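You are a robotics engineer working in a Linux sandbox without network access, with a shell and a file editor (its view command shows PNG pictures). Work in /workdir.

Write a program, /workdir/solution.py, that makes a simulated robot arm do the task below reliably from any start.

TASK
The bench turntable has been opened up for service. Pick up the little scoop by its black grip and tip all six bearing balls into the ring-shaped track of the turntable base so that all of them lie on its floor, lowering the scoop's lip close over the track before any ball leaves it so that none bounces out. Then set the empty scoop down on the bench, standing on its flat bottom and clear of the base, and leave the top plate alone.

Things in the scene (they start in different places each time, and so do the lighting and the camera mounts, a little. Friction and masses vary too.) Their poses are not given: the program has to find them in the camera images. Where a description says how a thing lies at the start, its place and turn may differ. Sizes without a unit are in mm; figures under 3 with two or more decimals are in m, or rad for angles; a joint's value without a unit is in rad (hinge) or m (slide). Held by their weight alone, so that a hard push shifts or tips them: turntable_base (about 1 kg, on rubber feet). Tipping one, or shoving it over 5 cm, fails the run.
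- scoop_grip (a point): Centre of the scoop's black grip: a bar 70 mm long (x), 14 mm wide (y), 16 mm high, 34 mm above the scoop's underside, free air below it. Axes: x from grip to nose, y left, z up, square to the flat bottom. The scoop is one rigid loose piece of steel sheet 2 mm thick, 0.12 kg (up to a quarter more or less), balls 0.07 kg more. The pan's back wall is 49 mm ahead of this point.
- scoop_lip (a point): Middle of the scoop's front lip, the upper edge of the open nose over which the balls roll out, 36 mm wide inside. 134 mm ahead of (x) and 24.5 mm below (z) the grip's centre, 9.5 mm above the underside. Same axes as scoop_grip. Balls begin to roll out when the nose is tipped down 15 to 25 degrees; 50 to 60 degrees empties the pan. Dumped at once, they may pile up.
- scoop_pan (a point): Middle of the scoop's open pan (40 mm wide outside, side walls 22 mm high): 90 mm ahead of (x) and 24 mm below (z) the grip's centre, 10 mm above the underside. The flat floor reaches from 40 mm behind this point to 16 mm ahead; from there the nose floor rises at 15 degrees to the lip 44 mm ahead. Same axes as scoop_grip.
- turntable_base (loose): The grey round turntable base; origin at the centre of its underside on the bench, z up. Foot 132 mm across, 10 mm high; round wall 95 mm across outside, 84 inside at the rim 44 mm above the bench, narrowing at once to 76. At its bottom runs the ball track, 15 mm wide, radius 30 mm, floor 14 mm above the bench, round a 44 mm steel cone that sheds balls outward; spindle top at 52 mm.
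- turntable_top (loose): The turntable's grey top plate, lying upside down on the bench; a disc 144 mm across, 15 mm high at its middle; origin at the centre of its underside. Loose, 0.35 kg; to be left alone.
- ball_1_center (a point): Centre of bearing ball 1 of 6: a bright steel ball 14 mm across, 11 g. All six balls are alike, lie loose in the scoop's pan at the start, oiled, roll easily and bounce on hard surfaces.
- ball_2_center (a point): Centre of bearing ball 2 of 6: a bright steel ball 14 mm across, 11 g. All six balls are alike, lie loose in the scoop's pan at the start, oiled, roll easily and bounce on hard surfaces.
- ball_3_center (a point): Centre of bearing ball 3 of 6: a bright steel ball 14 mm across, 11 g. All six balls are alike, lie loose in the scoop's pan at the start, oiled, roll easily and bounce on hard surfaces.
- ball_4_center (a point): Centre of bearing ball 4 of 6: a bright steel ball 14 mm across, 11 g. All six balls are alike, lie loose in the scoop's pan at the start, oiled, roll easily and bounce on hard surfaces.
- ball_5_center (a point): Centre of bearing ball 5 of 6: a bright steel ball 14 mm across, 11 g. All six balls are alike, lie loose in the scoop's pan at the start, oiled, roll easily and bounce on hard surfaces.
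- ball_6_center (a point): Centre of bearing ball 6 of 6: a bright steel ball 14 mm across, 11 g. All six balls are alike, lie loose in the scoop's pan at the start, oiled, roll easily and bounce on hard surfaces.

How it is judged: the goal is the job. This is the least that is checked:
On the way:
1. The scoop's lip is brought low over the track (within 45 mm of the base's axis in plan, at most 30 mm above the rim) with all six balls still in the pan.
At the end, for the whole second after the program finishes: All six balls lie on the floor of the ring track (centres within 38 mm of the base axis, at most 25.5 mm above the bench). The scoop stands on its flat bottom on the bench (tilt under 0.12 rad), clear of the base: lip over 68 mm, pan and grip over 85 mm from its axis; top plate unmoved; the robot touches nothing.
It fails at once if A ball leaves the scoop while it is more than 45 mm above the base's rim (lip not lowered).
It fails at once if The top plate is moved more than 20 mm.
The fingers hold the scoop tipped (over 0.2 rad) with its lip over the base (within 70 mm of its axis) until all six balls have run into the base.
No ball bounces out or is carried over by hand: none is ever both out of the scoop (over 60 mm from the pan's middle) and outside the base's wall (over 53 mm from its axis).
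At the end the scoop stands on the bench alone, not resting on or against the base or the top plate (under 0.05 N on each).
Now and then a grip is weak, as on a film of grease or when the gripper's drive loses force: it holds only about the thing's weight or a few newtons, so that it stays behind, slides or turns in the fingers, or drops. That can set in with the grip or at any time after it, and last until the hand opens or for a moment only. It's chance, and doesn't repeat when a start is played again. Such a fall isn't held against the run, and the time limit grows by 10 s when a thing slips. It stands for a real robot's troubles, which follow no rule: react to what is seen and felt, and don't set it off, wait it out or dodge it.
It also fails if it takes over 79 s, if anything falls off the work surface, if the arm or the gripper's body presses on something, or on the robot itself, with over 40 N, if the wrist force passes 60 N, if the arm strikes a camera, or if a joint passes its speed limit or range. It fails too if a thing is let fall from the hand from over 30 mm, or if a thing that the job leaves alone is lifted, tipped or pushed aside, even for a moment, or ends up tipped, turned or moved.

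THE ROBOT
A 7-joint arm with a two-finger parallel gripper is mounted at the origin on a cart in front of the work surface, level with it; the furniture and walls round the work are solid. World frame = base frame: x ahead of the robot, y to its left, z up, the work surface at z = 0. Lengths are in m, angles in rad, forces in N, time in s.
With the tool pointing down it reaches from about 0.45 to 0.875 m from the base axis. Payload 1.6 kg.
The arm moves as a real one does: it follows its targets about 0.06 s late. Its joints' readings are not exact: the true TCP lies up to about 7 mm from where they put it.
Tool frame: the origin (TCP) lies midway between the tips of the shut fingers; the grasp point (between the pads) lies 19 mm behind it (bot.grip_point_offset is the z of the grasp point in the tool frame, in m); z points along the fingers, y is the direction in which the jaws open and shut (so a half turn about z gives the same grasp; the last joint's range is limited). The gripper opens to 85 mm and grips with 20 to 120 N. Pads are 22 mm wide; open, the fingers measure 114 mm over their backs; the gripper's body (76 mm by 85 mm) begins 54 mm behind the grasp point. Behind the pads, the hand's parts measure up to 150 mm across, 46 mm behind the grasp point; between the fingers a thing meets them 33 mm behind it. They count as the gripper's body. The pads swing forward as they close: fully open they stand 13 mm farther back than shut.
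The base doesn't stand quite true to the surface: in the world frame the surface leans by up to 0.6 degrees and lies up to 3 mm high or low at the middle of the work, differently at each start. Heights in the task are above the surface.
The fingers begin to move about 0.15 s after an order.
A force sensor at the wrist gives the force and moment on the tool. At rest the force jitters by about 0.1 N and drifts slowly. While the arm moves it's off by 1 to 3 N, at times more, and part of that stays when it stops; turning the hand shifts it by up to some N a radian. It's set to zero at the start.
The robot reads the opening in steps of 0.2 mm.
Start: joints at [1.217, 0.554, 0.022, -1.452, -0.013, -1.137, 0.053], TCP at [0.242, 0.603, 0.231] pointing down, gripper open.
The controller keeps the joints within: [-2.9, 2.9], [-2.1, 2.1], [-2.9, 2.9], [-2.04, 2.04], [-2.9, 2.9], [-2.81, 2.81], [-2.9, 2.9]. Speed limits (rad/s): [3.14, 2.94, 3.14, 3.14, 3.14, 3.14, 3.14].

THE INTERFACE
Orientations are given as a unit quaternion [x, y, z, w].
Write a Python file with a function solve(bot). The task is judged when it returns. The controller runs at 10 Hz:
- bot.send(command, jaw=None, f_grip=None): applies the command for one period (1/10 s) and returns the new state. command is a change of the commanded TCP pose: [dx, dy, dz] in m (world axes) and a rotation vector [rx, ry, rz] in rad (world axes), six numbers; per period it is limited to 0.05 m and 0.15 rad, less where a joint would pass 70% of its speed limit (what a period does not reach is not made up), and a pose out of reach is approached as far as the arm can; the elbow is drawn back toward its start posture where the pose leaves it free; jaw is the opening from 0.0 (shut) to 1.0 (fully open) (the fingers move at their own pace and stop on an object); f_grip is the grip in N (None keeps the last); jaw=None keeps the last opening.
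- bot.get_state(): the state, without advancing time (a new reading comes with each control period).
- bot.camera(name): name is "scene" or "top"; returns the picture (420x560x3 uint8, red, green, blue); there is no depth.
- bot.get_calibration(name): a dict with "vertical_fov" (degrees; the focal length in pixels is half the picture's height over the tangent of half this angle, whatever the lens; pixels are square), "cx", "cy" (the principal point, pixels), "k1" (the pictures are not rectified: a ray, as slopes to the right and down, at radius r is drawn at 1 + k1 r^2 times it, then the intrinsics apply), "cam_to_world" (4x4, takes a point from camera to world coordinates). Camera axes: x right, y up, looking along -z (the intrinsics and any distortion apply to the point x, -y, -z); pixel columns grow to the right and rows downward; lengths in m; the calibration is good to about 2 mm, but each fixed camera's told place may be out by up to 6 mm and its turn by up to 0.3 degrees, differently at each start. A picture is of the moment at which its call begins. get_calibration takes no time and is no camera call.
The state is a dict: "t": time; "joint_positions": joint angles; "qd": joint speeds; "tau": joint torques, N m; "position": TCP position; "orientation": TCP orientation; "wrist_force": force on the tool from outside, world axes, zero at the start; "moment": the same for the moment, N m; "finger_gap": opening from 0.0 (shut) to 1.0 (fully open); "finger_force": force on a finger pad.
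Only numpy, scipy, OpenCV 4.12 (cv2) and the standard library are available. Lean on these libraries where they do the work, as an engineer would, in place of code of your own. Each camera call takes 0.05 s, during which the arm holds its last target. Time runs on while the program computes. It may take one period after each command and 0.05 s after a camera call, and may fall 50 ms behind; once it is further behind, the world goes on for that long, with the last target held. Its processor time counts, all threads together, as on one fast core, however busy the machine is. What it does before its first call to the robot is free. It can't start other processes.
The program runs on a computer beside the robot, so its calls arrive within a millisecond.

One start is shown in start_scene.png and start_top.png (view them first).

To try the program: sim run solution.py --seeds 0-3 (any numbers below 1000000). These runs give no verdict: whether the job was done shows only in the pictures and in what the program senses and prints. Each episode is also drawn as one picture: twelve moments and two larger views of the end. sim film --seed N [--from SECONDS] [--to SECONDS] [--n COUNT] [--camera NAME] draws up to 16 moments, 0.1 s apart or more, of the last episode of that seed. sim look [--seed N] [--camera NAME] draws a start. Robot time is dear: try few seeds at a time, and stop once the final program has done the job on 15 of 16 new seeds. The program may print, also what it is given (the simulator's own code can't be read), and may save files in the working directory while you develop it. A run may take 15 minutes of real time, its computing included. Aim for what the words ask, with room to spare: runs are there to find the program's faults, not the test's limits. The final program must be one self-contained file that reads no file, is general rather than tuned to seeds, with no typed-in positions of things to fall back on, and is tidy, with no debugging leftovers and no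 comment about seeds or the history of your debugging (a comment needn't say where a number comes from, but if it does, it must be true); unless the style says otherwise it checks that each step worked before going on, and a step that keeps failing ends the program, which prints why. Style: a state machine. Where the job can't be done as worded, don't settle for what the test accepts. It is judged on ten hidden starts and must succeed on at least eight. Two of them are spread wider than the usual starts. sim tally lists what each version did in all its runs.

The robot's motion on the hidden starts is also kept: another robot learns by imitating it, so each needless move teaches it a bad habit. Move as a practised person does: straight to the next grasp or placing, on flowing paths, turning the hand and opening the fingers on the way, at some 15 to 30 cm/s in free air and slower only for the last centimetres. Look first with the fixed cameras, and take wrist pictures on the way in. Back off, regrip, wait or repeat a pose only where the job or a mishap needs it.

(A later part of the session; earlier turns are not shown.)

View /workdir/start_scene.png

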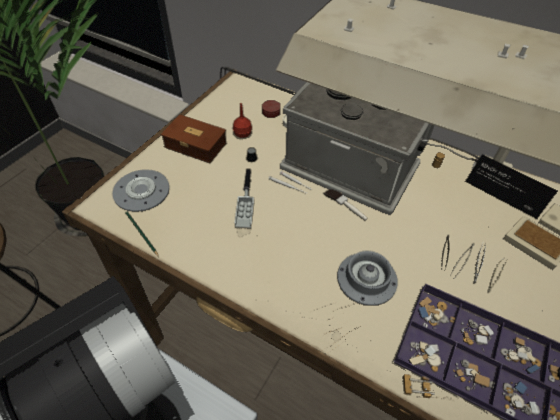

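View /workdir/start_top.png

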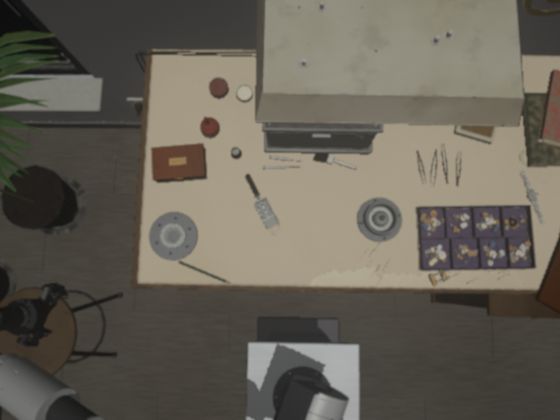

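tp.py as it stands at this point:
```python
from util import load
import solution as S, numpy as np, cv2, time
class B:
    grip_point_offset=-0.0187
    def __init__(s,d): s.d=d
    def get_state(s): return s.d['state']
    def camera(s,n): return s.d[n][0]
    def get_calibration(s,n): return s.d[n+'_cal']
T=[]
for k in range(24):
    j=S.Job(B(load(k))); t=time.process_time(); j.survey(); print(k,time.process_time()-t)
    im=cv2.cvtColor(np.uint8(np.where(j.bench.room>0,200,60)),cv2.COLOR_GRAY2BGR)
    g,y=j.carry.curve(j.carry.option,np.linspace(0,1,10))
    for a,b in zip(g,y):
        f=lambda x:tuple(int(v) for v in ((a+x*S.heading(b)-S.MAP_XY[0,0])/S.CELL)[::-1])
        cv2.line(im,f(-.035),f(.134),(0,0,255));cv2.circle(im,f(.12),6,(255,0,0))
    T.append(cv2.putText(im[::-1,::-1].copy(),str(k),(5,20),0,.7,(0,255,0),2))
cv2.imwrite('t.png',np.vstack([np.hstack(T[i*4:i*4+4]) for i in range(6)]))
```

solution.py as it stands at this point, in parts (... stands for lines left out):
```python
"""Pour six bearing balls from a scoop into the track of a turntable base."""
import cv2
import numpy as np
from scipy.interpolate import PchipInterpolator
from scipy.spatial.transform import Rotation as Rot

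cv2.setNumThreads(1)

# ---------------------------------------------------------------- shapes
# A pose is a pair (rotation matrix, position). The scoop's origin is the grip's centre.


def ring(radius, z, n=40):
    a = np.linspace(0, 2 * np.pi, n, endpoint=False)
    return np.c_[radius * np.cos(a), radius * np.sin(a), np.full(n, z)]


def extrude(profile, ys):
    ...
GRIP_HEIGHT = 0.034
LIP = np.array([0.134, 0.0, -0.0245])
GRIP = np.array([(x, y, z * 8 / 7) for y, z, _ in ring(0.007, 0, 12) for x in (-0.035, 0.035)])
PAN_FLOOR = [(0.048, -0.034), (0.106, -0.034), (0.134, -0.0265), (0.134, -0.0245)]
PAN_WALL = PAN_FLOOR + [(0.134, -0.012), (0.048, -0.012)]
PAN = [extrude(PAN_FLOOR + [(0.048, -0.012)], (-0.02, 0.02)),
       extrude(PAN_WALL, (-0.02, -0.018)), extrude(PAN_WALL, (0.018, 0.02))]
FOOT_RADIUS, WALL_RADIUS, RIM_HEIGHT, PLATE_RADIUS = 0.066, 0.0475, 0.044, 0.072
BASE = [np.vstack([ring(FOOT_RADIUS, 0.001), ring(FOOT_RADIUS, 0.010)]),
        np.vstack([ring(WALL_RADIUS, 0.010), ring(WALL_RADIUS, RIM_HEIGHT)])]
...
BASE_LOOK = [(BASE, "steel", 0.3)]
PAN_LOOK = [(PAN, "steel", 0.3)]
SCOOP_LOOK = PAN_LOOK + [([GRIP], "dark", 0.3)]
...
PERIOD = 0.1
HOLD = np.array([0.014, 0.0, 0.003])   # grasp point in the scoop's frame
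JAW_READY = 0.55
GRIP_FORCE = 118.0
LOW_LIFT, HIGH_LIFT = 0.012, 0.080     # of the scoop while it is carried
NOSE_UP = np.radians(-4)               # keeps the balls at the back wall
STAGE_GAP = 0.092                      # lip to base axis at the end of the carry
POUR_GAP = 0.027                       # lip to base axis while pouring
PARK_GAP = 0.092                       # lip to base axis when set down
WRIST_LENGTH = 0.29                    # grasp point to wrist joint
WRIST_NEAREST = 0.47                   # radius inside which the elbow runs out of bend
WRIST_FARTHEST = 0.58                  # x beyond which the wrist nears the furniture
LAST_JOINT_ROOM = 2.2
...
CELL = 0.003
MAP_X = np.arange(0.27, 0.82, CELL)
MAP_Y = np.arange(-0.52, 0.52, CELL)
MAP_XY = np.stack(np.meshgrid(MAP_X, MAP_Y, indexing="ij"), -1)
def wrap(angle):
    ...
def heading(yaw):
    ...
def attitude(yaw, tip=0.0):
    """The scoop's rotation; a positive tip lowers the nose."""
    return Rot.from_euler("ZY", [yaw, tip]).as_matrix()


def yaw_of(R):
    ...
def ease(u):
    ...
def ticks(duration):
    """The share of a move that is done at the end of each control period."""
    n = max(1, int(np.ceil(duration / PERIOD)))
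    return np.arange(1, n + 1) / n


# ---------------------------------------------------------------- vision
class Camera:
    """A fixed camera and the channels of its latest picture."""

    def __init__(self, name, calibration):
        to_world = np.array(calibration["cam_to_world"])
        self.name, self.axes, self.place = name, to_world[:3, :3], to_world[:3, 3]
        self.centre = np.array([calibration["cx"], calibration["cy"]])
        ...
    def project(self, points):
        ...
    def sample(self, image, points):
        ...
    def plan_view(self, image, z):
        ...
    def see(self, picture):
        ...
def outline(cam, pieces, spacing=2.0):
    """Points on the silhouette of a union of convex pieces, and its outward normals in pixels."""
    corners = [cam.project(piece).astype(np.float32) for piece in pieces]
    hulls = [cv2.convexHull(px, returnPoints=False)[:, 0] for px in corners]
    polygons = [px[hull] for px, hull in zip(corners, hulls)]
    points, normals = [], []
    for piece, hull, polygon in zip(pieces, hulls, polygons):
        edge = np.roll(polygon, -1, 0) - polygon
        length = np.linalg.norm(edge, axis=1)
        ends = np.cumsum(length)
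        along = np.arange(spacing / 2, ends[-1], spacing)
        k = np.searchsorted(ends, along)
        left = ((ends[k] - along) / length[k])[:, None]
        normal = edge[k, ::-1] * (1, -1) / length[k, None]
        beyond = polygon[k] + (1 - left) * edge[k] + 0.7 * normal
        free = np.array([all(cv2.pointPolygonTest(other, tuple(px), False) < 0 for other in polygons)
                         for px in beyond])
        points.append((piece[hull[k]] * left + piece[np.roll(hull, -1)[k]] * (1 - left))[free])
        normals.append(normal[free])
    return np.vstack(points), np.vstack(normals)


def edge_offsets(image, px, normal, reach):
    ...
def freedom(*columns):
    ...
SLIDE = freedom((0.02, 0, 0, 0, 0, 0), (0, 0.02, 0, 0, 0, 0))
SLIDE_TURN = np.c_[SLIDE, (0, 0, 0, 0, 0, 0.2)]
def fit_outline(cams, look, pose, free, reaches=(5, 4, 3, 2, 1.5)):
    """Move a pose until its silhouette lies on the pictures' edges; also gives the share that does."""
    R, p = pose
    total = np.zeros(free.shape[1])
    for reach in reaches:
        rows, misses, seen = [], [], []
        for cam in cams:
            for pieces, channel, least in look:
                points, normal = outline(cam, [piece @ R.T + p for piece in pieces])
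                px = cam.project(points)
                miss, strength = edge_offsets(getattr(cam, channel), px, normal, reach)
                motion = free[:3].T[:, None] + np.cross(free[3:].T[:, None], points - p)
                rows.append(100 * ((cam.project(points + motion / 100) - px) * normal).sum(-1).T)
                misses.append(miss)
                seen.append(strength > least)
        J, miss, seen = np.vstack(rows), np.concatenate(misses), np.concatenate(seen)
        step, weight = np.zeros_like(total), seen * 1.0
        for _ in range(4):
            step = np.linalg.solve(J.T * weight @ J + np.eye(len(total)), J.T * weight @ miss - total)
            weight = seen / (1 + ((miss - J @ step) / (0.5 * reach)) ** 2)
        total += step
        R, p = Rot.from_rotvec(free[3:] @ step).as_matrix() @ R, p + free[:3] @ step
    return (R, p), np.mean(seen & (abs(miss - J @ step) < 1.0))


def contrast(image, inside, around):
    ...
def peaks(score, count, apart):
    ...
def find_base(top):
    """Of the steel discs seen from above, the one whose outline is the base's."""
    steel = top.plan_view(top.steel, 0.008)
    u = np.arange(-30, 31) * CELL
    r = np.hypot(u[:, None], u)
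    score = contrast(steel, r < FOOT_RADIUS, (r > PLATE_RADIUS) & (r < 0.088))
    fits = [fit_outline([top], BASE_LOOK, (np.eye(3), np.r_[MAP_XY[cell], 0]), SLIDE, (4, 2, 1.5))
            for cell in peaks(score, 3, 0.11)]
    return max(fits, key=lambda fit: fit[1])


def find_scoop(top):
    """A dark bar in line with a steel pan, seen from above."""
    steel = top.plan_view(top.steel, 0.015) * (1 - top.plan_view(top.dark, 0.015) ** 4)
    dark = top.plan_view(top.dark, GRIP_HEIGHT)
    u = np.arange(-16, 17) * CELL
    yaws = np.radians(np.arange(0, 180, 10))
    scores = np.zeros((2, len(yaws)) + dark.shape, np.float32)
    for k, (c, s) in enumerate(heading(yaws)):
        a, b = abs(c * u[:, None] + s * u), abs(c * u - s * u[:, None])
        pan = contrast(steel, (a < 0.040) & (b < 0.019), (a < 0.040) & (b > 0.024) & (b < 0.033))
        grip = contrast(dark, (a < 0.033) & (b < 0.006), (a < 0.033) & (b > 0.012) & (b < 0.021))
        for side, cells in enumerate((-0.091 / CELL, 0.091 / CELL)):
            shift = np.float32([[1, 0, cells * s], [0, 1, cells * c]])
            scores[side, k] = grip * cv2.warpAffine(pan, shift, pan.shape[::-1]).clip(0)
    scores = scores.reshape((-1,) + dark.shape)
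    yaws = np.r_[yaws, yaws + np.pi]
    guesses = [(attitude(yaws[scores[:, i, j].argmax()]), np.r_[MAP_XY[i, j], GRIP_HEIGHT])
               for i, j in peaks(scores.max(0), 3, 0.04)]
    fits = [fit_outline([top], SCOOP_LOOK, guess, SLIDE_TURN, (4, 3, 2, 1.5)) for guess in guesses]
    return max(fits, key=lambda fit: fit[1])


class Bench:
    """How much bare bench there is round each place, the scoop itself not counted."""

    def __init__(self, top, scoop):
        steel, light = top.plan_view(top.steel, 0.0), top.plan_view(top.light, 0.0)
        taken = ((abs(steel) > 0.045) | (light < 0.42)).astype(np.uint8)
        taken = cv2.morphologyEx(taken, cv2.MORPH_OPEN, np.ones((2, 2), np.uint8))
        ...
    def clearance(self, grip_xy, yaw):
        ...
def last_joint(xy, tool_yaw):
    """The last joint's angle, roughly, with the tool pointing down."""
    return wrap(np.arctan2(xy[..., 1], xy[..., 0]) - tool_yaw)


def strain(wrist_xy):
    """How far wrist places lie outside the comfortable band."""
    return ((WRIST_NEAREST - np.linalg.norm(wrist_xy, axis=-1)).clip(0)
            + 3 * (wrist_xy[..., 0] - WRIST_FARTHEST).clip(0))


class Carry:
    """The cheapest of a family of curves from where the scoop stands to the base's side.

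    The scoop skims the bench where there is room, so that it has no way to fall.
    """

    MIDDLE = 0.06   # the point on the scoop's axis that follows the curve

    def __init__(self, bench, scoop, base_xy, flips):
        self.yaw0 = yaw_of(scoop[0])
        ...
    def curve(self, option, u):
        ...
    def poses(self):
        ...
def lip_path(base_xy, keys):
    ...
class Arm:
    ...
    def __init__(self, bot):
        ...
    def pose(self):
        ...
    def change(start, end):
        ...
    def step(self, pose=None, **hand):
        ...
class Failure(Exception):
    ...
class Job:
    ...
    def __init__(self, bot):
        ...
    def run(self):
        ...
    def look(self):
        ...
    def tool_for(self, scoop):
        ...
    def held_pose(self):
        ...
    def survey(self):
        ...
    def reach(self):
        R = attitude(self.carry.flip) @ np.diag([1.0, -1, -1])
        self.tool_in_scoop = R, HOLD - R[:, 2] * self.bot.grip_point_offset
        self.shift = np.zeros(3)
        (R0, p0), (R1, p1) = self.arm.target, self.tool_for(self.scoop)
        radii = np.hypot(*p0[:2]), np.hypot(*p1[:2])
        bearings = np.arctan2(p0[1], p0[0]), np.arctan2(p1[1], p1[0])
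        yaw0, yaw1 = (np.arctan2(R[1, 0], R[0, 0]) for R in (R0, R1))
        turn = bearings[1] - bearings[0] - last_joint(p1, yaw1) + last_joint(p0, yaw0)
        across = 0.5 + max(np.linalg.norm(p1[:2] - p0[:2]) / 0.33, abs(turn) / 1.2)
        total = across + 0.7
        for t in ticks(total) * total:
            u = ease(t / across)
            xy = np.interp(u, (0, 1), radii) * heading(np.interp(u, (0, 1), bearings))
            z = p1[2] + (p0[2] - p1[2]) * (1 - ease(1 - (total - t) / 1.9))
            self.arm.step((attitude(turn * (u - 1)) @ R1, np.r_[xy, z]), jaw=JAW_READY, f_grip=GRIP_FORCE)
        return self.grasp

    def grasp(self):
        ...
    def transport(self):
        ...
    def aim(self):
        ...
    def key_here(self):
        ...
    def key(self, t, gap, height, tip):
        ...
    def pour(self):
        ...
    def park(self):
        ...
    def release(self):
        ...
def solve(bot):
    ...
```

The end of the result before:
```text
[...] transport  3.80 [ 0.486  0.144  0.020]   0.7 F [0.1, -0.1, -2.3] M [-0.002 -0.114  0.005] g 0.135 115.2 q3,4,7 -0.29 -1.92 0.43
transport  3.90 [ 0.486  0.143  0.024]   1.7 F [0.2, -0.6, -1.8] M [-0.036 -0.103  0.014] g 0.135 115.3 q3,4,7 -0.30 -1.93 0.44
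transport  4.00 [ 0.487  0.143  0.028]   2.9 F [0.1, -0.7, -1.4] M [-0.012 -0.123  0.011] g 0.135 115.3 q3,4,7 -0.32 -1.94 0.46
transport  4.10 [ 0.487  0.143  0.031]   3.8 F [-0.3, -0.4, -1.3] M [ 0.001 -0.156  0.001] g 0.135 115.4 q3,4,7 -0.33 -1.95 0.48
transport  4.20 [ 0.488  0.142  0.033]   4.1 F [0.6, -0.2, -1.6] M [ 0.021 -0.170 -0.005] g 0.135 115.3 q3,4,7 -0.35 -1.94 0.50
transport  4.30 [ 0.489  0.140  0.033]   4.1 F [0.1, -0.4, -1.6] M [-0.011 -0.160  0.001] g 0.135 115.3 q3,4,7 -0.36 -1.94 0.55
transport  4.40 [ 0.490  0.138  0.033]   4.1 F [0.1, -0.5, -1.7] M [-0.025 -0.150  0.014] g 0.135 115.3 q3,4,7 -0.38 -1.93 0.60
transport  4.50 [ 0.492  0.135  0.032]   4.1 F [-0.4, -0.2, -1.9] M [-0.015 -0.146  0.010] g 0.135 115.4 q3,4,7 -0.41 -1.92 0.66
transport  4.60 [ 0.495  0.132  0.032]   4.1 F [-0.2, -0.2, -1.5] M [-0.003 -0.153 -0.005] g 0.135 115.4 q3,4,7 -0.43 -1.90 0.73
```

```bash
cd /workdir; cat > solution.py <<'E'
"""Pour six bearing balls from a scoop into the track of a turntable base.

The job is a state machine (class Job). Its usual course is

    survey > plan > reach > grasp > carry > aim > mount > pour > withdraw
           > set_down > release > inspect

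A slipping grip leads through brake, back_off or pour_propped to set_down, and from there through
relocate (or clear_view, if the scoop is lost from sight) back to plan.

A pose is a pair (rotation matrix, position). The scoop's origin is the centre of its grip.
"""
from collections import Counter

import cv2
import numpy as np
from scipy.interpolate import PchipInterpolator
from scipy.spatial.transform import Rotation as Rot

cv2.setNumThreads(1)


# ------------------------------------------------------------------ geometry
def wrap(angle):
    return (angle + np.pi) % (2 * np.pi) - np.pi


def heading(yaw):
    return np.stack([np.cos(yaw), np.sin(yaw)], -1)


def attitude(yaw, tip=0.0):
    """The scoop's rotation; a positive tip lowers the nose."""
    return Rot.from_euler("ZY", [yaw, tip]).as_matrix()


def yaw_of(R):
    return np.arctan2(-R[0, 1], R[1, 1])


def tip_of(R):
    return -np.arcsin(R[2, 0])


def change(start, end):
    """The shift and the rotation vector that take one pose to another."""
    return np.r_[end[1] - start[1], Rot.from_matrix(end[0] @ start[0].T).as_rotvec()]


def moved(pose, step):
    return Rot.from_rotvec(step[3:]).as_matrix() @ pose[0], pose[1] + step[:3]


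def ring(radius, z, n=40):
    return np.c_[radius * heading(np.linspace(0, 2 * np.pi, n, endpoint=False)), np.full(n, z)]


def extrude(profile, ys):
    return np.array([(x, y, z) for x, z in profile for y in ys])


def ease(u):
    """A smooth rise from 0 to 1 as u goes from 0 to 1."""
    return 0.5 - 0.5 * np.cos(np.pi * np.clip(u, 0, 1))


def ticks(duration):
    """The share of a move that is done at the end of each control period."""
    n = max(1, round(duration / PERIOD))
    return np.arange(1, n + 1) / n


# ------------------------------------------------------------------ the things' shapes
GRIP_HEIGHT = 0.034
LIP = np.array([0.134, 0.0, -0.0245])
TAIL = np.array([-0.035, 0.0, -0.008])
PROPPED_TIP = np.radians(-28)           # tail on the bench, nose on the base's rim
GRIP = np.array([(x, y, z * 8 / 7) for y, z, _ in ring(0.007, 0, 12) for x in (-0.035, 0.035)])
PAN_FLOOR = [(0.048, -0.034), (0.106, -0.034), (0.134, -0.0265), (0.134, -0.0245)]
PAN_WALL = PAN_FLOOR + [(0.134, -0.012), (0.048, -0.012)]
PAN = [extrude(PAN_FLOOR + [(0.048, -0.012)], (-0.020, 0.020)),
       extrude(PAN_WALL, (-0.020, -0.018)), extrude(PAN_WALL, (0.018, 0.020))]
BALL_PLACES = np.mgrid[0.058:0.106:0.001, -0.012:0.0125:0.001, -0.023:0:1].reshape(3, -1).T
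BALL_RADIUS = 0.007
FOOT_RADIUS, WALL_RADIUS, RIM_HEIGHT, PLATE_RADIUS = 0.066, 0.0475, 0.044, 0.072
BASE = [np.vstack([ring(FOOT_RADIUS, 0.001), ring(FOOT_RADIUS, 0.010)]),
        np.vstack([ring(WALL_RADIUS, 0.010), ring(WALL_RADIUS, RIM_HEIGHT)])]

# What the cameras look for: pairs of convex pieces and the picture channel they show in.
BASE_LOOK = [(BASE, "steel")]
PAN_LOOK = [(PAN, "steel")]
SCOOP_LOOK = PAN_LOOK + [([GRIP], "dark")]

# ------------------------------------------------------------------ settings
PERIOD = 0.1
TIME_LIMIT = 74.0
MOST_VISITS = 5                         # to any one state
GOOD_FIT = 0.7                          # share of an outline that lies on edges in the picture

HOLD = np.array([0.014, 0.0, 0.003])    # the grasp point in the scoop's frame
JAW_READY = 0.55
FIRM_GRIP, SOFT_GRIP = 118.0, 20.0      # a soft grip lets the scoop turn to meet what it touches
SAG = np.radians(1)                     # of the scoop in the fingers
HAND_MOMENT = 0.101                     # the hand's mass times its lever at the sensor, kg m

LOW_LIFT, HIGH_LIFT = 0.012, 0.080      # of the scoop while it is carried
NOSE_UP = np.radians(-4)                # keeps the balls at the back wall
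SIDE_GAP = 0.092                        # lip to base axis, beside the base
POUR_GAP = 0.027                        # lip to base axis, over the track
CLEAR_GAP = 0.076                       # lip to base axis, the least for a scoop left standing

WRIST_LENGTH = 0.29                     # grasp point to wrist joint
WRIST_NEAREST = 0.47                    # radius inside which the elbow runs out of bend
WRIST_FARTHEST = 0.58                   # x beyond which the wrist nears the furniture
LAST_JOINT_ROOM = 2.2

# The plan-view grid that covers the bench in front of the arm.
CELL = 0.003
MAP_XY = np.stack(np.mgrid[0.27:0.82:CELL, -0.52:0.52:CELL], -1)


# ------------------------------------------------------------------ vision
class Camera:
    """A fixed camera and the channels of its latest picture."""

    def __init__(self, name, calibration):
        to_world = np.array(calibration["cam_to_world"])
        self.name, self.axes, self.place = name, to_world[:3, :3], to_world[:3, 3]
        self.centre = np.array([calibration["cx"], calibration["cy"]])
        self.focal = 210 / np.tan(np.radians(calibration["vertical_fov"]) / 2)
        self.k1 = calibration["k1"]
        self.bench_colour = self.light = self.tint = self.steel = self.dark = None

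    def project(self, points):
        local = (points - self.place) @ self.axes
        slope = local[..., :2] / local[..., 2:] * (-1, 1)
        bulge = 1 + self.k1 * (slope ** 2).sum(-1, keepdims=True)
        return self.centre + self.focal * slope * bulge

    def sample(self, image, points):
        return cv2.remap(image, self.project(points).astype(np.float32), None, cv2.INTER_LINEAR)

    def plan_view(self, image, z):
        return self.sample(image, np.dstack([MAP_XY, np.full(MAP_XY.shape[:2], z)]))

    def see(self, picture):
        """Steel is bluer than the bench in any light, while a shadow is mainly darker."""
        picture = picture.astype(np.float32)
        if self.bench_colour is None:
            middle = self.plan_view(picture, 0.0)[30:-40, 70:-70]
            self.bench_colour = np.median(middle.reshape(-1, 3), axis=0)
        red, green, blue = cv2.split(picture / self.bench_colour)
        self.light = (red + green + blue) / 3
        self.tint = blue - (red + green) / 2
        self.steel = np.clip(self.tint / (self.light + 0.1) / 0.08, 0, 1)
        self.dark = np.clip((0.7 - self.light) / 0.4, 0, 1)


def outline(cam, pieces, spacing=2.0):
    """Points on the silhouette of a union of convex pieces, and its outward normals in pixels."""
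    corners = [cam.project(piece).astype(np.float32) for piece in pieces]
    hulls = [cv2.convexHull(px, returnPoints=False)[:, 0] for px in corners]
    polygons = [px[hull] for px, hull in zip(corners, hulls)]
    points, normals = [], []
    for piece, hull, polygon in zip(pieces, hulls, polygons):
        edge = np.roll(polygon, -1, 0) - polygon
        length = np.linalg.norm(edge, axis=1)
        ends = np.cumsum(length)
        along = np.arange(spacing / 2, ends[-1], spacing)
        k = np.searchsorted(ends, along)
        left = ((ends[k] - along) / length[k])[:, None]
        normal = edge[k, ::-1] * (1, -1) / length[k, None]
        beyond = polygon[k] + (1 - left) * edge[k] + 0.7 * normal
        bare = [all(cv2.pointPolygonTest(other, tuple(px), False) < 0 for other in polygons)
                for px in beyond]
        points.append((piece[hull[k]] * left + piece[np.roll(hull, -1)[k]] * (1 - left))[bare])
        normals.append(normal[bare])
    return np.vstack(points), np.vstack(normals)


def edge_offsets(image, px, normal, reach):
    """How far out along each normal the image falls most steeply, and whether that is an edge."""
    steps = np.arange(-reach - 1, reach + 1.01, 0.25)
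    at = px[:, None] + steps[:, None] * normal[:, None]
    profile = cv2.remap(image, at.astype(np.float32), None, cv2.INTER_LINEAR)
    drop = profile[:, :-8] - profile[:, 8:]
    strength = drop.max(1)
    near_best = abs(np.arange(drop.shape[1]) - drop.argmax(1)[:, None]) <= 6
    weight = np.clip(drop - 0.6 * strength[:, None], 0, None) * near_best + 1e-9
    return weight @ steps[4:-4] / weight.sum(1), strength > 0.3


# The ways a fit may move a pose: each column is a shift and a turn, of their likely size.
SLIDE = np.eye(6)[:, :2] * 0.02
SLIDE_TURN = np.c_[SLIDE, (0, 0, 0, 0, 0, 0.2)]


def tipping(pose, pivot):
    """The way a scoop moves when it tips about one of its own points."""
    turn = 0.1 * pose[0][:, 1]
    return np.r_[np.cross(pose[0] @ pivot, turn), turn]


def fit_outline(cams, look, pose, ways, reaches):
    """Move a pose until its silhouette lies on the pictures' edges; also gives the share that does.

    Each round seeks the edges within one of the reaches, which are in pixels.
    """
    total = np.zeros(ways.shape[1])
    for reach in reaches:
        R, p = pose
        found = []
        for cam in cams:
            for pieces, channel in look:
                points, normal = outline(cam, [piece @ R.T + p for piece in pieces])
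                px = cam.project(points)
                motion = ways[:3].T[:, None] + np.cross(ways[3:].T[:, None], points - p)
                slope = 100 * ((cam.project(points + motion / 100) - px) * normal).sum(-1).T
                found.append((slope, *edge_offsets(getattr(cam, channel), px, normal, reach)))
        J, miss, seen = (np.concatenate(column) for column in zip(*found))
        weight = seen * 1.0
        for _ in range(4):
            weighted = J.T * weight
            step = np.linalg.solve(weighted @ J + np.eye(len(total)), weighted @ miss - total)
            weight = seen / (1 + ((miss - J @ step) / (0.5 * reach)) ** 2)
        total += step
        pose = moved(pose, ways @ step)
    return pose, np.mean(seen & (abs(miss - J @ step) < 1.0))


def best(fits):
    return max(fits, key=lambda fit: fit[1])


def track(cams, look, guesses, ways):
    """Fit a thing from guesses near its pose, with the cameras that have a view of it.

    Gives the pose and those cameras, or None and no cameras.
    """
    fits = [best(fit_outline([cam], look, guess, ways, (8, 5, 3, 1.5)) for guess in guesses)
            for cam in cams]
    pose, quality = best(fits)
    if quality < GOOD_FIT:
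        return None, []
    clear = [cam for cam, fit in zip(cams, fits) if fit[1] >= GOOD_FIT]
    return fit_outline(clear, look, pose, ways, (3, 1.5))[0], clear


def contrast(image, inside, around):
    kernel = inside / inside.sum() - around / around.sum()
    return cv2.filter2D(image, -1, kernel.astype(np.float32))


def peaks(score, places, count, apart):
    """The indices of the highest scores that lie apart from each other."""
    for _ in range(count):
        index = np.unravel_index(score.argmax(), score.shape)
        yield index
        score = np.where(np.linalg.norm(places - places[index], axis=-1) < apart, -np.inf, score)


def find_base(top):
    """Of the steel discs seen from above, the one whose outline is the base's."""
    u = np.arange(-30, 31) * CELL
    r = np.hypot(u[:, None], u)
    score = contrast(top.plan_view(top.steel, 0.008), r < FOOT_RADIUS, (r > PLATE_RADIUS) & (r < 0.088))
    guesses = [(np.eye(3), np.r_[MAP_XY[cell], 0]) for cell in peaks(score, MAP_XY, 3, 0.11)]
    return best(fit_outline([top], BASE_LOOK, guess, SLIDE, (4, 2, 1.5)) for guess in guesses)


def find_scoop(top):
    """A dark bar in line with a steel pan, seen from above."""
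    steel = top.plan_view(top.steel * (1 - top.dark ** 4), 0.015)
    dark = top.plan_view(top.dark, GRIP_HEIGHT)
    u = np.arange(-16, 17) * CELL
    yaws, scores = [], []
    for yaw in np.radians(np.arange(0, 180, 10)):
        c, s = heading(yaw)
        a, b = abs(c * u[:, None] + s * u), abs(c * u - s * u[:, None])
        pan = contrast(steel, (a < 0.040) & (b < 0.019), (a < 0.040) & (b > 0.024) & (b < 0.033))
        grip = contrast(dark, (a < 0.033) & (b < 0.006), (a < 0.033) & (b > 0.012) & (b < 0.021))
        for nose in (yaw, yaw + np.pi):
            rows, columns = -0.091 / CELL * heading(nose)
            ahead = cv2.warpAffine(pan, np.float32([[1, 0, columns], [0, 1, rows]]), pan.shape[::-1])
            yaws.append(nose)
            scores.append(grip * ahead.clip(0))
    scores = np.array(scores)
    guesses = [(attitude(yaws[scores[:, i, j].argmax()]), np.r_[MAP_XY[i, j], GRIP_HEIGHT])
               for i, j in peaks(scores.max(0), MAP_XY, 3, 0.04)]
    return best(fit_outline([top], SCOOP_LOOK, guess, SLIDE_TURN, (4, 3, 2, 1.5)) for guess in guesses)


def balls_left(cam, scoop):
    """Whether the pan shows a jam of balls, which takes three: bright spots ringed by shade."""
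    places = BALL_PLACES @ scoop[0].T + scoop[1]
    spot = np.vstack([np.zeros(3), ring(1.07 * BALL_RADIUS, 0, 12) @ cam.axes.T])
    shade = cam.sample(np.log(cv2.GaussianBlur(cam.light, (0, 0), 0.6) + 0.05), places[:, None] + spot)
    score = shade[:, 0] - np.sort(shade[:, 1:], axis=1)[:, -3]
    return min(score[k] for k in peaks(score, places, 3, 0.011)) > 0.125


class Bench:
    """How much bare bench there is round each place, the scoop itself not counted."""

    def __init__(self, top, scoop):
        taken = (abs(top.plan_view(top.tint, 0.0)) > 0.045) | (top.plan_view(top.light, 0.0) < 0.42)
        taken = cv2.morphologyEx(np.uint8(taken), cv2.MORPH_OPEN, np.ones((2, 2), np.uint8))
        covered = np.zeros(top.light.shape, np.float32)
        for piece in (GRIP, np.vstack(PAN)):
            px = top.project(piece @ scoop[0].T + scoop[1])
            cv2.fillConvexPoly(covered, cv2.convexHull(np.int32(px.round())), 1)
        taken[top.plan_view(cv2.dilate(covered, np.ones((5, 5))), 0.0) > 0] = 0
        taken[[0, -1]] = taken[:, [0, -1]] = 1
        self.room = cv2.distanceTransform(1 - taken, cv2.DIST_L2, 5) * CELL

    def clearance(self, grip_xy, yaw):
        """The gaps round a row of discs that covers the scoop and the shut fingers."""
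        along = np.array([-0.025, 0.000, 0.020, 0.060, 0.080, 0.100, 0.120])
        radius = np.array([0.012, 0.020, 0.020, 0.023, 0.022, 0.022, 0.024])
        xy = grip_xy[..., None, :] + along[:, None] * heading(yaw)[..., None, :]
        cell = np.rint((xy - MAP_XY[0, 0]) / CELL).astype(int).clip(0, np.array(self.room.shape) - 1)
        return self.room[cell[..., 0], cell[..., 1]] - radius


# ------------------------------------------------------------------ planning
def last_joint(xy, tool_yaw):
    """The last joint's angle, roughly, with the tool pointing down."""
    return wrap(np.arctan2(xy[..., 1], xy[..., 0]) - tool_yaw)


def strain(wrist_xy):
    """How far places of the wrist lie outside the comfortable band."""
    return ((WRIST_NEAREST - np.linalg.norm(wrist_xy, axis=-1)).clip(0)
            + 3 * (wrist_xy[..., 0] - WRIST_FARTHEST).clip(0))


def choose_lean(scoop):
    """How far the hand leans toward the scoop's nose, to keep the wrist comfortable at the grasp."""
    R, p = scoop
    leans = np.radians(np.arange(-12, 13, 2))
    wrist = (p + R @ HOLD)[:2] + WRIST_LENGTH * np.sin(leans)[:, None] * heading(yaw_of(R))
    return leans[np.argmin(strain(wrist) + 0.15 * abs(leans))]


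class Route:
    """The cheapest of a family of curves from where the scoop stands to the base's side.

    Where the bench is clear the scoop skims it, so that the balls are never far above it.
    """

    MIDDLE = 0.06   # the point on the scoop's axis that follows the curve

    def __init__(self, bench, scoop, base_xy, lean, flips):
        self.yaw0, self.base_xy = yaw_of(scoop[0]), base_xy
        self.start = scoop[1][:2] + self.MIDDLE * heading(self.yaw0)
        turn, bow, lead = options = np.reshape(np.meshgrid(
            np.radians(np.arange(-260, 261, 10)), np.arange(-4, 5) * 0.035, (-0.7, 0, 0.7)), (3, -1))
        u = np.linspace(0, 1, 25)
        grip, yaw = self.curve(options[..., None], u)

        gaps = bench.clearance(grip, yaw)
        wanted = np.minimum(0.014, gaps[:, :1] - 0.004)
        wanted = wanted + (0.006 - wanted) * u[:, None] ** 2
        blocked = (gaps < wanted).any((1, 2))
        no_place = gaps[:, -1].min(1) < 0.002

        travel = np.maximum(*(np.linalg.norm(np.diff(path, axis=1), axis=-1).sum(1)
                              for path in (grip, grip + LIP[0] * heading(yaw))))
        duration = 0.7 + np.maximum(travel / 0.22, abs(turn) / 1.3 * (1 + 0.3 * abs(lead)))
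        ahead = WRIST_LENGTH * np.sin(lean)
        carrying = grip + (HOLD[0] + ahead) * heading(yaw)
        pouring = base_xy + (np.linspace(-0.15, 0.17, 9)[:, None] + ahead) * heading(yaw[:, -1:])
        cost = (duration + 8 * blocked + 20 * no_place + 2 * abs(bow) + 0.2 * abs(lead)
                + 30 * (0.02 - gaps[:, 4:-2].min((1, 2))).clip(0)
                + 40 * strain(pouring).max(1) + 25 * strain(carrying).max(1))

        swing = np.unwrap(last_joint(grip, yaw), axis=1)
        twist = np.array([abs(last_joint(scoop[1], self.yaw0 + flip) + swing - swing[:, :1]).max(1)
                          for flip in flips])
        cost = cost + 10 * (twist - LAST_JOINT_ROOM).clip(0) + 0.15 * twist
        way, k = np.unravel_index(cost.argmin(), cost.shape)
        self.flip, self.option, self.travel_time = flips[way], options[:, k], duration[k]
        self.lift, self.rise_time, self.delay = (HIGH_LIFT, 1.0, 0.8) if blocked[k] else (LOW_LIFT, 0.5, 0.2)
        self.duration = self.delay + self.travel_time

    def curve(self, option, u):
        """The grip's place and yaw at the share u of the way."""
        turn, bow, lead = option
        end = self.base_xy - (SIDE_GAP + LIP[0] - self.MIDDLE) * heading(self.yaw0 + turn)
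        outward = self.base_xy / np.linalg.norm(self.base_xy)
        yaw = self.yaw0 + turn * (u + lead * u * (1 - u))
        middle = (self.start + (end - self.start) * u[..., None]
                  + outward * (4 * bow * u * (1 - u))[..., None])
        return middle - self.MIDDLE * heading(yaw), yaw

    def pose(self, t, most_lift=np.inf):
        grip, yaw = self.curve(self.option, ease((t - self.delay) / self.travel_time))
        risen = ease(t / self.rise_time)
        return attitude(yaw, NOSE_UP * risen), np.r_[grip, GRIP_HEIGHT + min(most_lift, self.lift * risen)]


def lip_path(scoop, base_xy, keys):
    """Timed poses that lead on from the scoop's, with its nose toward the base's axis.

    A key is (time, lip's distance from the axis, lip's height, tip in degrees).
    """
    R, p = scoop
    yaw = yaw_of(R)
    rows = [(0.0, *(p + R @ LIP), tip_of(R))]
    rows += [(t, *(base_xy - gap * heading(yaw)), z, np.radians(tip)) for t, gap, z, tip in keys]
    duration = keys[-1][0]
    rows = np.array([(-1, *rows[0][1:])] + rows + [(duration + 1, *rows[-1][1:])])
    curve = PchipInterpolator(rows[:, 0], rows[:, 1:])
    for t in ticks(duration) * duration:
        *lip, tip = curve(t)
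        R = attitude(yaw, tip)
        yield t, (R, lip - R @ LIP)


# ------------------------------------------------------------------ the arm
class Arm:
    """Sends absolute tool poses, keeps track of the controller's target and reads the senses."""

    def __init__(self, bot):
        self.bot = bot
        self.state = bot.get_state()
        self.target = self.pose()
        self.velocity = self.acceleration = np.zeros(3)

    def pose(self):
        return Rot.from_quat(self.state["orientation"]).as_matrix(), np.array(self.state["position"])

    def force(self):
        return np.array(self.state["wrist_force"])

    def step(self, pose=None, **hand):
        command = change(self.target, pose or self.target)
        command /= max(1, np.linalg.norm(command[:3]) / 0.045, np.linalg.norm(command[3:]) / 0.145)
        self.state = self.bot.send(command, **hand)
        # The arm trails by half a command; much more than that is motion the controller dropped.
        dropped = change(self.target, self.pose()) - 0.5 * command
        slack = np.repeat((0.002, 0.008), 3) + 0.2 * abs(command)
        self.target = moved(self.target, command + 0.6 * (dropped - dropped.clip(-slack, slack)))
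        # The motion of the hand's centre of mass.
        velocity = (command[:3] - np.cross(command[3:], 0.12 * self.target[0][:, 2])) / PERIOD
        self.velocity, self.acceleration = velocity, (velocity - self.velocity) / PERIOD

    def glide(self, pose, duration, **hand):
        start, whole = self.target, change(self.target, pose)
        for u in ticks(duration):
            self.step(moved(start, whole * ease(u)), **hand)

    def holds_grip(self):
        return 0.10 < self.state["finger_gap"] < 0.22

    def squeezes(self):
        return self.holds_grip() and self.state["finger_force"] > 0.4 * FIRM_GRIP

    def heft(self, axis):
        """The load on the hand, from the moment about the scoop's cross axis and from the weight.

        It has an offset, and falls by about 1 when the full pan comes to rest on something.
        """
        own = HAND_MOMENT * np.cross(self.acceleration + (0, 0, 9.81), self.pose()[0][:, 2])
        return ((self.state["moment"] - own) @ axis / 0.115 - self.force()[2] / 1.1) / 2


# ------------------------------------------------------------------ the job
class Failure(Exception):
    """The job cannot go on; the message says why."""


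class Job:
    """The state machine: each state is a method that returns the next one."""

    def __init__(self, bot):
        self.bot, self.arm = bot, Arm(bot)
        self.cams = [Camera(name, bot.get_calibration(name)) for name in ("top", "scene")]
        self.top, self.scene = self.cams
        self.home = self.arm.pose()
        self.trouble = "none"
        self.loaded = True              # the balls are still in the pan
        self.base = self.bench = None
        self.scoop = None               # its pose where it last stood
        self.route, self.progress = None, 0.0
        self.tool_in_scoop = None
        self.shift = np.zeros(3)        # from places as the cameras see them to the arm's readings
        self.hefts = []

    def run(self):
        visits = Counter()
        state = self.survey
        while state:
            visits[state] += 1
            if visits[state] > MOST_VISITS:
                raise Failure(f"{state.__name__} came up too often; last trouble: {self.trouble}")
            if self.arm.state["t"] > TIME_LIMIT:
                raise Failure(f"out of time before {state.__name__}; last trouble: {self.trouble}")
            state = state()

    # ---- helpers
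    def mishap(self, trouble, remedy):
        print(f"{self.arm.state['t']:.1f} s: {trouble}; going on with {remedy.__name__}")
        self.trouble = trouble
        return remedy

    def look(self):
        for cam in self.cams:
            cam.see(self.bot.camera(cam.name))

    def tool_for(self, scoop):
        R, p = scoop
        return R @ self.tool_in_scoop[0], p + R @ self.tool_in_scoop[1] + self.shift

    def scoop_for(self, tool):
        R = tool[0] @ self.tool_in_scoop[0].T
        return R, tool[1] - R @ self.tool_in_scoop[1] - self.shift

    def held(self):
        """Where the scoop is being sent, if it still sits in the fingers as it was taken."""
        return self.scoop_for(self.arm.target)

    def lip_gap(self, scoop):
        return np.linalg.norm((scoop[1] + scoop[0] @ LIP - self.base[1])[:2])

    def lip_path(self, *keys):
        return lip_path(self.held(), self.base[1][:2], keys)

    def propped(self):
        return tip_of(self.scoop[0]) < PROPPED_TIP / 2

    def slipping(self):
        """Whether the squeeze is gone, or the pan's load has been off the hand for two periods."""
        self.hefts.append(self.arm.heft(self.held()[0][:, 1]))
        unloaded = np.median(self.hefts[-8:-2]) - max(self.hefts[-2:]) > 0.6
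        return not self.arm.squeezes() or (self.loaded and unloaded)

    def find_near(self, scoop):
        """Seek the scoop round a pose: standing flat, or with its nose left on the base's rim."""
        yaw, xy = yaw_of(scoop[0]), scoop[1][:2]
        guesses = [(attitude(yaw), np.r_[xy + ahead * heading(yaw), GRIP_HEIGHT])
                   for ahead in (0, -0.018, 0.018)]
        if self.lip_gap(guesses[0]) < CLEAR_GAP:
            R = attitude(yaw, PROPPED_TIP)
            guesses += [(R, np.r_[p[:2], -(R @ TAIL)[2]]) for _, p in guesses]
        return track(self.cams, SCOOP_LOOK, guesses, SLIDE_TURN)

    # ---- the usual course
    def survey(self):
        """Find the base and the scoop, and shift both cameras to agree on where the base is."""
        self.look()
        from_top, base_quality = find_base(self.top)
        if base_quality < GOOD_FIT:
            return self.mishap("the base was not found", self.survey)
        scoop, scoop_quality = find_scoop(self.top)
        if scoop_quality < GOOD_FIT:
            return self.mishap("the scoop was not found", self.survey)
        from_scene, quality = fit_outline([self.scene], BASE_LOOK, from_top, SLIDE, (10, 7, 5, 3, 2, 1.5))
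        half = (from_scene[1] - from_top[1]) / 2 * (quality >= GOOD_FIT)
        self.top.place, self.scene.place = self.top.place + half, self.scene.place - half
        self.base = np.eye(3), from_top[1] + half
        self.scoop, _ = fit_outline(self.cams, SCOOP_LOOK, (scoop[0], scoop[1] + half), SLIDE_TURN, (3, 2))
        self.bench = Bench(self.top, self.scoop)
        return self.plan

    def plan(self):
        """Choose the grasp and the route. Fingers that are round the grip already stay that way round."""
        R, p = self.arm.target
        at_grip = np.linalg.norm(p - self.scoop[1]) < 0.07
        flips = (self.route.flip,) if at_grip else (0, np.pi)
        lean = 0.0 if self.propped() else choose_lean(self.scoop)
        self.route = Route(self.bench, self.scoop, self.base[1][:2], lean, flips)
        R = attitude(0, lean) @ attitude(self.route.flip) @ np.diag([1.0, -1, -1])
        self.tool_in_scoop = R, HOLD - R[:, 2] * self.bot.grip_point_offset
        print("DBG plan", self.base[1].round(3), self.scoop[1].round(3), np.degrees([self.route.yaw0, self.route.option[0], lean]).round(), self.route.option[1:], self.route.lift)
        if at_grip:
            self.arm.glide(self.tool_for(self.scoop), 0.6, f_grip=FIRM_GRIP)
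            return self.grasp
        return self.reach

    def reach(self):
        """Swing round the arm's base to above the grip and sink onto it, in one motion."""
        (R0, p0), (R1, p1) = self.arm.target, self.tool_for(self.scoop)
        radii = np.hypot(*p0[:2]), np.hypot(*p1[:2])
        bearings = np.arctan2(p0[1], p0[0]), np.arctan2(p1[1], p1[0])
        turn = (bearings[1] - last_joint(p1, yaw_of(R1) + np.pi)
                - bearings[0] + last_joint(p0, yaw_of(R0) + np.pi))
        leaning = Rot.from_matrix(R0.T @ attitude(-turn) @ R1).as_rotvec()
        across = 0.6 + max(np.linalg.norm(p1[:2] - p0[:2]) / 0.3, abs(turn) / 1.2, 0.6)
        duration = across + 0.7
        forces = []
        for t in ticks(duration) * duration:
            u = ease(t / across)
            xy = np.interp(u, (0, 1), radii) * heading(np.interp(u, (0, 1), bearings))
            z = p1[2] + (p0[2] - p1[2]) * ease((duration - t) / 1.9)
            R = attitude(turn * u) @ R0 @ Rot.from_rotvec(leaning * u).as_matrix()
            self.arm.step((R, np.r_[xy, z]), jaw=JAW_READY, f_grip=FIRM_GRIP)
            forces.append(self.arm.force())
            if np.linalg.norm(forces[-1] - np.median(forces[-8:], axis=0)) > 9:
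                return self.mishap("the hand met something on the way in", self.clear_view)
        return self.grasp

    def grasp(self):
        empty_hand = []
        for _ in range(12):
            gap = self.arm.state["finger_gap"]
            if gap > 0.25:
                empty_hand.append(self.arm.heft(self.scoop[0][:, 1]))
            self.arm.step(self.tool_for(self.scoop), jaw=0.0)
            if gap < 0.25 and abs(gap - self.arm.state["finger_gap"]) < 0.015:
                break
        if not self.arm.squeezes():
            return self.mishap("the fingers got no firm hold", self.release)
        self.hefts = [np.median(empty_hand) + 1.0] * 8
        if self.propped():
            return self.remount
        return self.carry

    def carry(self):
        for self.progress in ticks(self.route.duration) * self.route.duration:
            self.arm.step(self.tool_for(self.route.pose(self.progress)))
            if self.progress > 0.35 and self.slipping():
                return self.mishap("the scoop slipped while carried", self.brake)
        return self.aim if self.loaded else self.set_down

    def aim(self):
        """Measure the pan against the base, which takes out the arm's and the cameras' errors."""
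        self.arm.step()
        R, p = self.tool_in_scoop
        self.tool_in_scoop = attitude(0, -SAG) @ R, HOLD + attitude(0, -SAG) @ (p - HOLD)
        believed = self.scoop_for(self.arm.pose())
        self.look()
        seen, cams = track(self.cams, PAN_LOOK, [believed], SLIDE)
        if not cams:
            return self.mishap("the pan is not where the hand should hold it", self.set_down)
        tipped, _ = fit_outline(cams, PAN_LOOK, seen, np.c_[SLIDE, tipping(seen, HOLD)], (4, 2, 1.5))
        print("DBG aim", (seen[1] - believed[1]).round(4), [c.name for c in cams], np.degrees(tip_of(tipped[0]) - tip_of(seen[0])).round(1), round(_, 2))
        if tip_of(tipped[0]) - tip_of(seen[0]) > np.radians(5.5):
            return self.mishap("the scoop has turned in the fingers", self.set_down)
        # The part of the error that turned with the hand is a grasp off its mark along the bar.
        error = seen[1] - believed[1]
        then, now = attitude(self.route.yaw0), attitude(yaw_of(seen[0]))
        effects = np.c_[now[:, 0] - then[:, 0], -then[:, 1]]
        along = np.linalg.solve(effects.T @ effects + 0.3 * np.eye(2), effects.T @ error)[0]
        self.tool_in_scoop = self.tool_in_scoop[0], self.tool_in_scoop[1] - (along, 0, 0)
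        self.shift = self.shift + self.scoop_for(self.arm.pose())[1] - seen[1]
        return self.mount

    def mount(self):
        """Raise the nose and bring the lip over the track."""
        rest = self.arm.force()
        for _, pose in self.lip_path((0.55, 0.071, 0.065, -11), (1.2, POUR_GAP, 0.067, -5)):
            self.arm.step(self.tool_for(pose))
            if np.linalg.norm(self.arm.force() - rest) > 4:
                return self.mishap("the scoop bumped into the base", self.back_off)
            if self.slipping():
                if self.lip_gap(pose) < POUR_GAP + 0.008:
                    return self.mishap("the scoop slipped onto the rim", self.pour_propped)
                return self.mishap("the scoop slipped beside the base", self.back_off)
        return self.pour

    def pour(self):
        """Tip about the lip, slowly while the balls run out, and give way if it presses on the rim."""
        rest, give = self.arm.force(), 0.0
        for _, (R, p) in self.lip_path((0.9, POUR_GAP, 0.061, 10), (2.9, POUR_GAP, 0.059, 25),
                                       (4.1, POUR_GAP, 0.058, 54), (4.3, POUR_GAP, 0.058, 54)):
            self.arm.step(self.tool_for((R, p + (0, 0, give))))
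            if not self.arm.squeezes():
                return self.mishap("the scoop slipped while pouring", self.pour_propped)
            if self.arm.force()[2] - rest[2] > 3:
                give = min(give + 0.0015, 0.008)
        self.loaded = False
        return self.withdraw

    def withdraw(self):
        rest = self.arm.force()
        for _, pose in self.lip_path((0.75, 0.045, 0.070, 25), (1.4, 0.084, 0.052, 3),
                                     (2.0, SIDE_GAP, 0.020, -1)):
            pressing = np.linalg.norm(self.arm.force() - rest) > 5
            self.arm.step(self.tool_for(pose), f_grip=SOFT_GRIP if pressing else None)
        return self.set_down

    def set_down(self):
        """Lower the scoop until it bears on the bench. An early touch is its nose hanging low."""
        R, p = self.held()
        height = p[2] - GRIP_HEIGHT
        level = attitude(yaw_of(R), -SAG * (not self.loaded))
        rest, firmness = self.arm.force()[2], None
        while height > -0.010:
            height -= np.clip(0.25 * (height - 0.006), 0.0015, 0.010)
            self.arm.step(self.tool_for((level, np.r_[p[:2], GRIP_HEIGHT + height])), f_grip=firmness)
            push = self.arm.force()[2] - rest
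            if push > 15 or (push > 2.5 and height < 0.006):
                break
            if push > 2.5:
                firmness = SOFT_GRIP
        return self.release

    def release(self):
        for _ in range(10):
            self.arm.step(jaw=JAW_READY)
            if self.arm.state["finger_gap"] > 0.35:
                return self.relocate if self.loaded else self.inspect
        raise Failure("the fingers do not open")

    def inspect(self):
        """Lift the hand away and see that the scoop stands flat, empty and clear of the base."""
        left_at = self.held()
        R, p = self.arm.target
        self.arm.glide((R, p - 0.09 * R[:, 2]), 0.8)
        self.look()
        scoop, cams = self.find_near(left_at)
        if not cams:
            return self.mishap("the scoop is not where it was left", self.clear_view)
        self.scoop = scoop
        return self.judge(cams)

    def judge(self, cams):
        self.loaded = self.loaded or (self.scene in cams and balls_left(self.scene, self.scoop))
        if self.loaded:
            return self.mishap("there are balls in the pan", self.plan)
        if self.propped() or self.lip_gap(self.scoop) < CLEAR_GAP:
            return self.mishap("the scoop is not clear of the base", self.plan)
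        print(f"Done: the scoop stands empty, its lip {1000 * self.lip_gap(self.scoop):.0f} mm from the axis")
        return None

    # ---- after a mishap
    def brake(self):
        """Slow down along the route, gently enough for the balls to stay in."""
        low = self.route.lift == LOW_LIFT
        for rate in (0.8, 0.6, 0.4, 0.2):
            self.progress += rate * PERIOD
            pose = self.route.pose(self.progress, 0.004 if low else np.inf)
            self.arm.step(self.tool_for(pose), f_grip=SOFT_GRIP if low else None)
        return self.set_down

    def back_off(self):
        """Draw the scoop away from the base with its grip low, so that the nose points up."""
        R, p = self.held()
        yaw = yaw_of(R)
        goal = self.base[1][:2] - (SIDE_GAP + LIP[0]) * heading(yaw)
        for t in ticks(1.2) * 1.2:
            xy = p[:2] + (goal - p[:2]) * ease(t / 1.2)
            z = np.interp(ease(t / 0.4), (0, 1), (p[2], GRIP_HEIGHT + 0.006))
            self.arm.step(self.tool_for((attitude(yaw, tip_of(R) * (1 - ease(t / 1.2))), np.r_[xy, z])),
                          f_grip=SOFT_GRIP)
        return self.set_down

    def pour_propped(self):
        """The nose rests on the rim and the fingers only carry the grip: finish the pour that way."""
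        wait = max(0.5, (35 - np.degrees(tip_of(self.held()[0]))) / 13)
        for _, pose in self.lip_path((wait, 0.024, 0.048, 35), (wait + 0.6, 0.024, 0.048, 35),
                                     (wait + 1.6, 0.026, 0.056, 0)):
            self.arm.step(self.tool_for(pose))
            if not self.arm.holds_grip():
                return self.mishap("the scoop fell out of the fingers", self.clear_view)
        self.loaded = False
        return self.back_off

    def remount(self):
        """Lift the grip of a scoop that was taken with its nose on the rim."""
        for _, pose in self.lip_path((1.2, POUR_GAP, 0.067, -5)):
            self.arm.step(self.tool_for(pose))
        if not self.arm.squeezes():
            return self.mishap("the scoop slipped onto the rim", self.pour_propped)
        return self.pour

    def relocate(self):
        """With the open fingers still round the grip, see where the scoop has come to stand."""
        self.arm.step()
        self.look()
        scoop, cams = self.find_near(self.held())
        if not cams or np.linalg.norm(scoop[1] - self.held()[1]) > 0.03:
            return self.mishap("the scoop is not between the fingers", self.clear_view)
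        self.scoop = scoop
        self.base = track(self.cams, BASE_LOOK, [self.base], SLIDE)[0] or self.base
        return self.plan

    def clear_view(self):
        """Take the arm out of the pictures and seek the scoop anew."""
        last = self.held()
        R, p = self.arm.target
        self.arm.glide((R, np.r_[p[:2], max(p[2], self.home[1][2])]), 1.2, jaw=JAW_READY)
        (R0, p0), (R1, p1) = self.arm.target, self.home
        for pose in swing((R0, p0), (R1, p1)):
            self.arm.step(pose)
        self.look()
        self.base = track(self.cams, BASE_LOOK, [self.base], SLIDE)[0] or self.base
        scoop, cams = self.find_near(last)
        if not cams:
            scoop, cams = track(self.cams, SCOOP_LOOK, [find_scoop(self.top)[0]], SLIDE_TURN)
        if not cams:
            raise Failure(f"the scoop is nowhere to be seen standing; last trouble: {self.trouble}")
        self.scoop = scoop
        return self.judge(cams)


def solve(bot):
    try:
        Job(bot).run()
    except Failure as why:
        print("Stopped:", why)
E
python3 - <<'E'
s=open('/workdir/solution.py').read()
a=s.index("        (R0, p0), (R1, p1) = self.arm.target, self.tool_for(self.scoop)"); b=s.index("            forces.append")
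s=s[:a]+'''        forces = []
        for pose in swing(self.arm.target, self.tool_for(self.scoop), sink=0.7):
            self.arm.step(pose, jaw=JAW_READY, f_grip=FIRM_GRIP)
'''+s[b:]
s=s.replace('''        (R0, p0), (R1, p1) = self.arm.target, self.home
        for pose in swing((R0, p0), (R1, p1)):''','''        for pose in swing(self.arm.target, self.home, sink=0.0):''')
s=s.replace('''def lip_path(scoop''','''def swing(start, end, sink):
    """Tool poses on an arc round the arm's base; for the last `sink` seconds only the height changes."""
    (R0, p0), (R1, p1) = start, end
    radii = np.hypot(*p0[:2]), np.hypot(*p1[:2])
    bearings = np.arctan2(p0[1], p0[0]), np.arctan2(p1[1], p1[0])
    turn = (bearings[1] - last_joint(p1, yaw_of(R1) + np.pi)
            - bearings[0] + last_joint(p0, yaw_of(R0) + np.pi))
    leaning = Rot.from_matrix(R0.T @ attitude(-turn) @ R1).as_rotvec()
    across = 0.6 + max(np.linalg.norm(p1[:2] - p0[:2]) / 0.3, abs(turn) / 1.2, 0.6)
    duration = across + sink
    for t in ticks(duration) * duration:
        u = ease(t / across)
        xy = np.interp(u, (0, 1), radii) * heading(np.interp(u, (0, 1), bearings))
        z = p1[2] + (p0[2] - p1[2]) * ease((duration - t) / min(1.9, duration))
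        yield attitude(turn * u) @ R0 @ Rot.from_rotvec(leaning * u).as_matrix(), np.r_[xy, z]


def lip_path(scoop''',1)
open('/workdir/solution.py','w').write(s)
E
sed -i 's/j.survey();/j.survey(); j.plan();/; s/j.carry/j.route/g' tp.py; OMP_NUM_THREADS=1 python3 tp.py | paste - -
```

```text
DBG plan [0.525 0.063 0.   ] [ 0.531 -0.219  0.034] [91.  0.  0.] [0. 0.] 0.012	0 0.6380976869999999
DBG plan [ 0.488 -0.155  0.   ] [0.51  0.315 0.034] [-71. -30.   0.] [0. 0.] 0.012	1 0.5345309859999998
DBG plan [0.502 0.2   0.   ] [ 0.508 -0.208  0.034] [71. 30.  0.] [0. 0.] 0.012	2 0.45882062
DBG plan [ 0.545 -0.113  0.   ] [0.473 0.148 0.034] [-23. -60.   0.] [0. 0.] 0.012	3 0.47781685499999993
DBG plan [0.569 0.204 0.   ] [ 0.426 -0.13   0.034] [80. 10.  0.] [0. 0.] 0.012	4 0.46719165799999995
DBG plan [ 0.451 -0.082  0.   ] [0.497 0.019 0.034] [129. 130.   0.] [0. 0.] 0.012	5 0.4973283020000001
DBG plan [0.447 0.212 0.   ] [ 0.546 -0.099  0.034] [-108. -130.    0.] [0. 0.] 0.012	6 0.47534531300000005
DBG plan [ 0.466 -0.157  0.   ] [0.523 0.043 0.034] [  50. -140.    0.] [0. 0.] 0.012	7 0.4914607680000005
DBG plan [0.546 0.152 0.   ] [ 0.4   -0.26   0.034] [61. 20.  0.] [0. 0.] 0.012	8 0.5153393370000003
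DBG plan [ 0.47  -0.161  0.   ] [0.54  0.15  0.034] [-143.   40.    0.] [0. 0.] 0.012	9 0.5314033130000002
DBG plan [0.446 0.091 0.   ] [ 0.491 -0.256  0.034] [155. -50.   0.] [0. 0.] 0.012	10 0.4594263889999999
DBG plan [0.453 0.23  0.   ] [ 0.467 -0.249  0.034] [124. -20.   0.] [0. 0.] 0.012	11 0.5048852779999997
DBG plan [ 0.466 -0.213  0.   ] [0.579 0.025 0.034] [ 93. 150.   0.] [-0.035  0.   ] 0.012	12 0.4730506599999993
DBG plan [ 0.424 -0.187  0.   ] [0.564 0.01  0.034] [138. 110.   0.] [0. 0.] 0.012	13 0.512507995
DBG plan [ 0.429 -0.208  0.   ] [0.428 0.159 0.034] [ -12. -100.    0.] [0. 0.] 0.012	14 0.5189104900000014
DBG plan [0.473 0.231 0.   ] [ 0.509 -0.083  0.034] [-120. -120.    0.] [0. 0.] 0.012	15 0.4910537950000009
DBG plan [ 0.495 -0.171  0.   ] [0.509 0.179 0.034] [-65. -40.   0.] [0. 0.] 0.012	16 0.45961956699999895
DBG plan [0.465 0.126 0.   ] [ 0.528 -0.191  0.034] [106.   0.   0.] [0. 0.] 0.012	17 0.4483904469999995
DBG plan [ 0.461 -0.196  0.   ] [0.514 0.178 0.034] [172.  90.   0.] [0. 0.] 0.012	18 0.5462023449999993
DBG plan [ 0.564 -0.025  0.   ] [0.484 0.157 0.034] [  79. -170.    0.] [0. 0.] 0.012	19 0.46905474700000127
0.0 s: the scoop was not found; going on with survey	
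Traceback (most recent call last):
  File "/workdir/tp.py", line 11, in <module>
    j=S.Job(B(load(k))); t=time.process_time(); j.survey(); j.plan(); print(k,time.process_time()-t)
                                                            ~~~~~~^^
  File "/workdir/solution.py", line 586, in plan
    at_grip = np.linalg.norm(p - self.scoop[1]) < 0.07
                                 ~~~~~~~~~~^^^
TypeError: 'NoneType' object is not subscriptable
```

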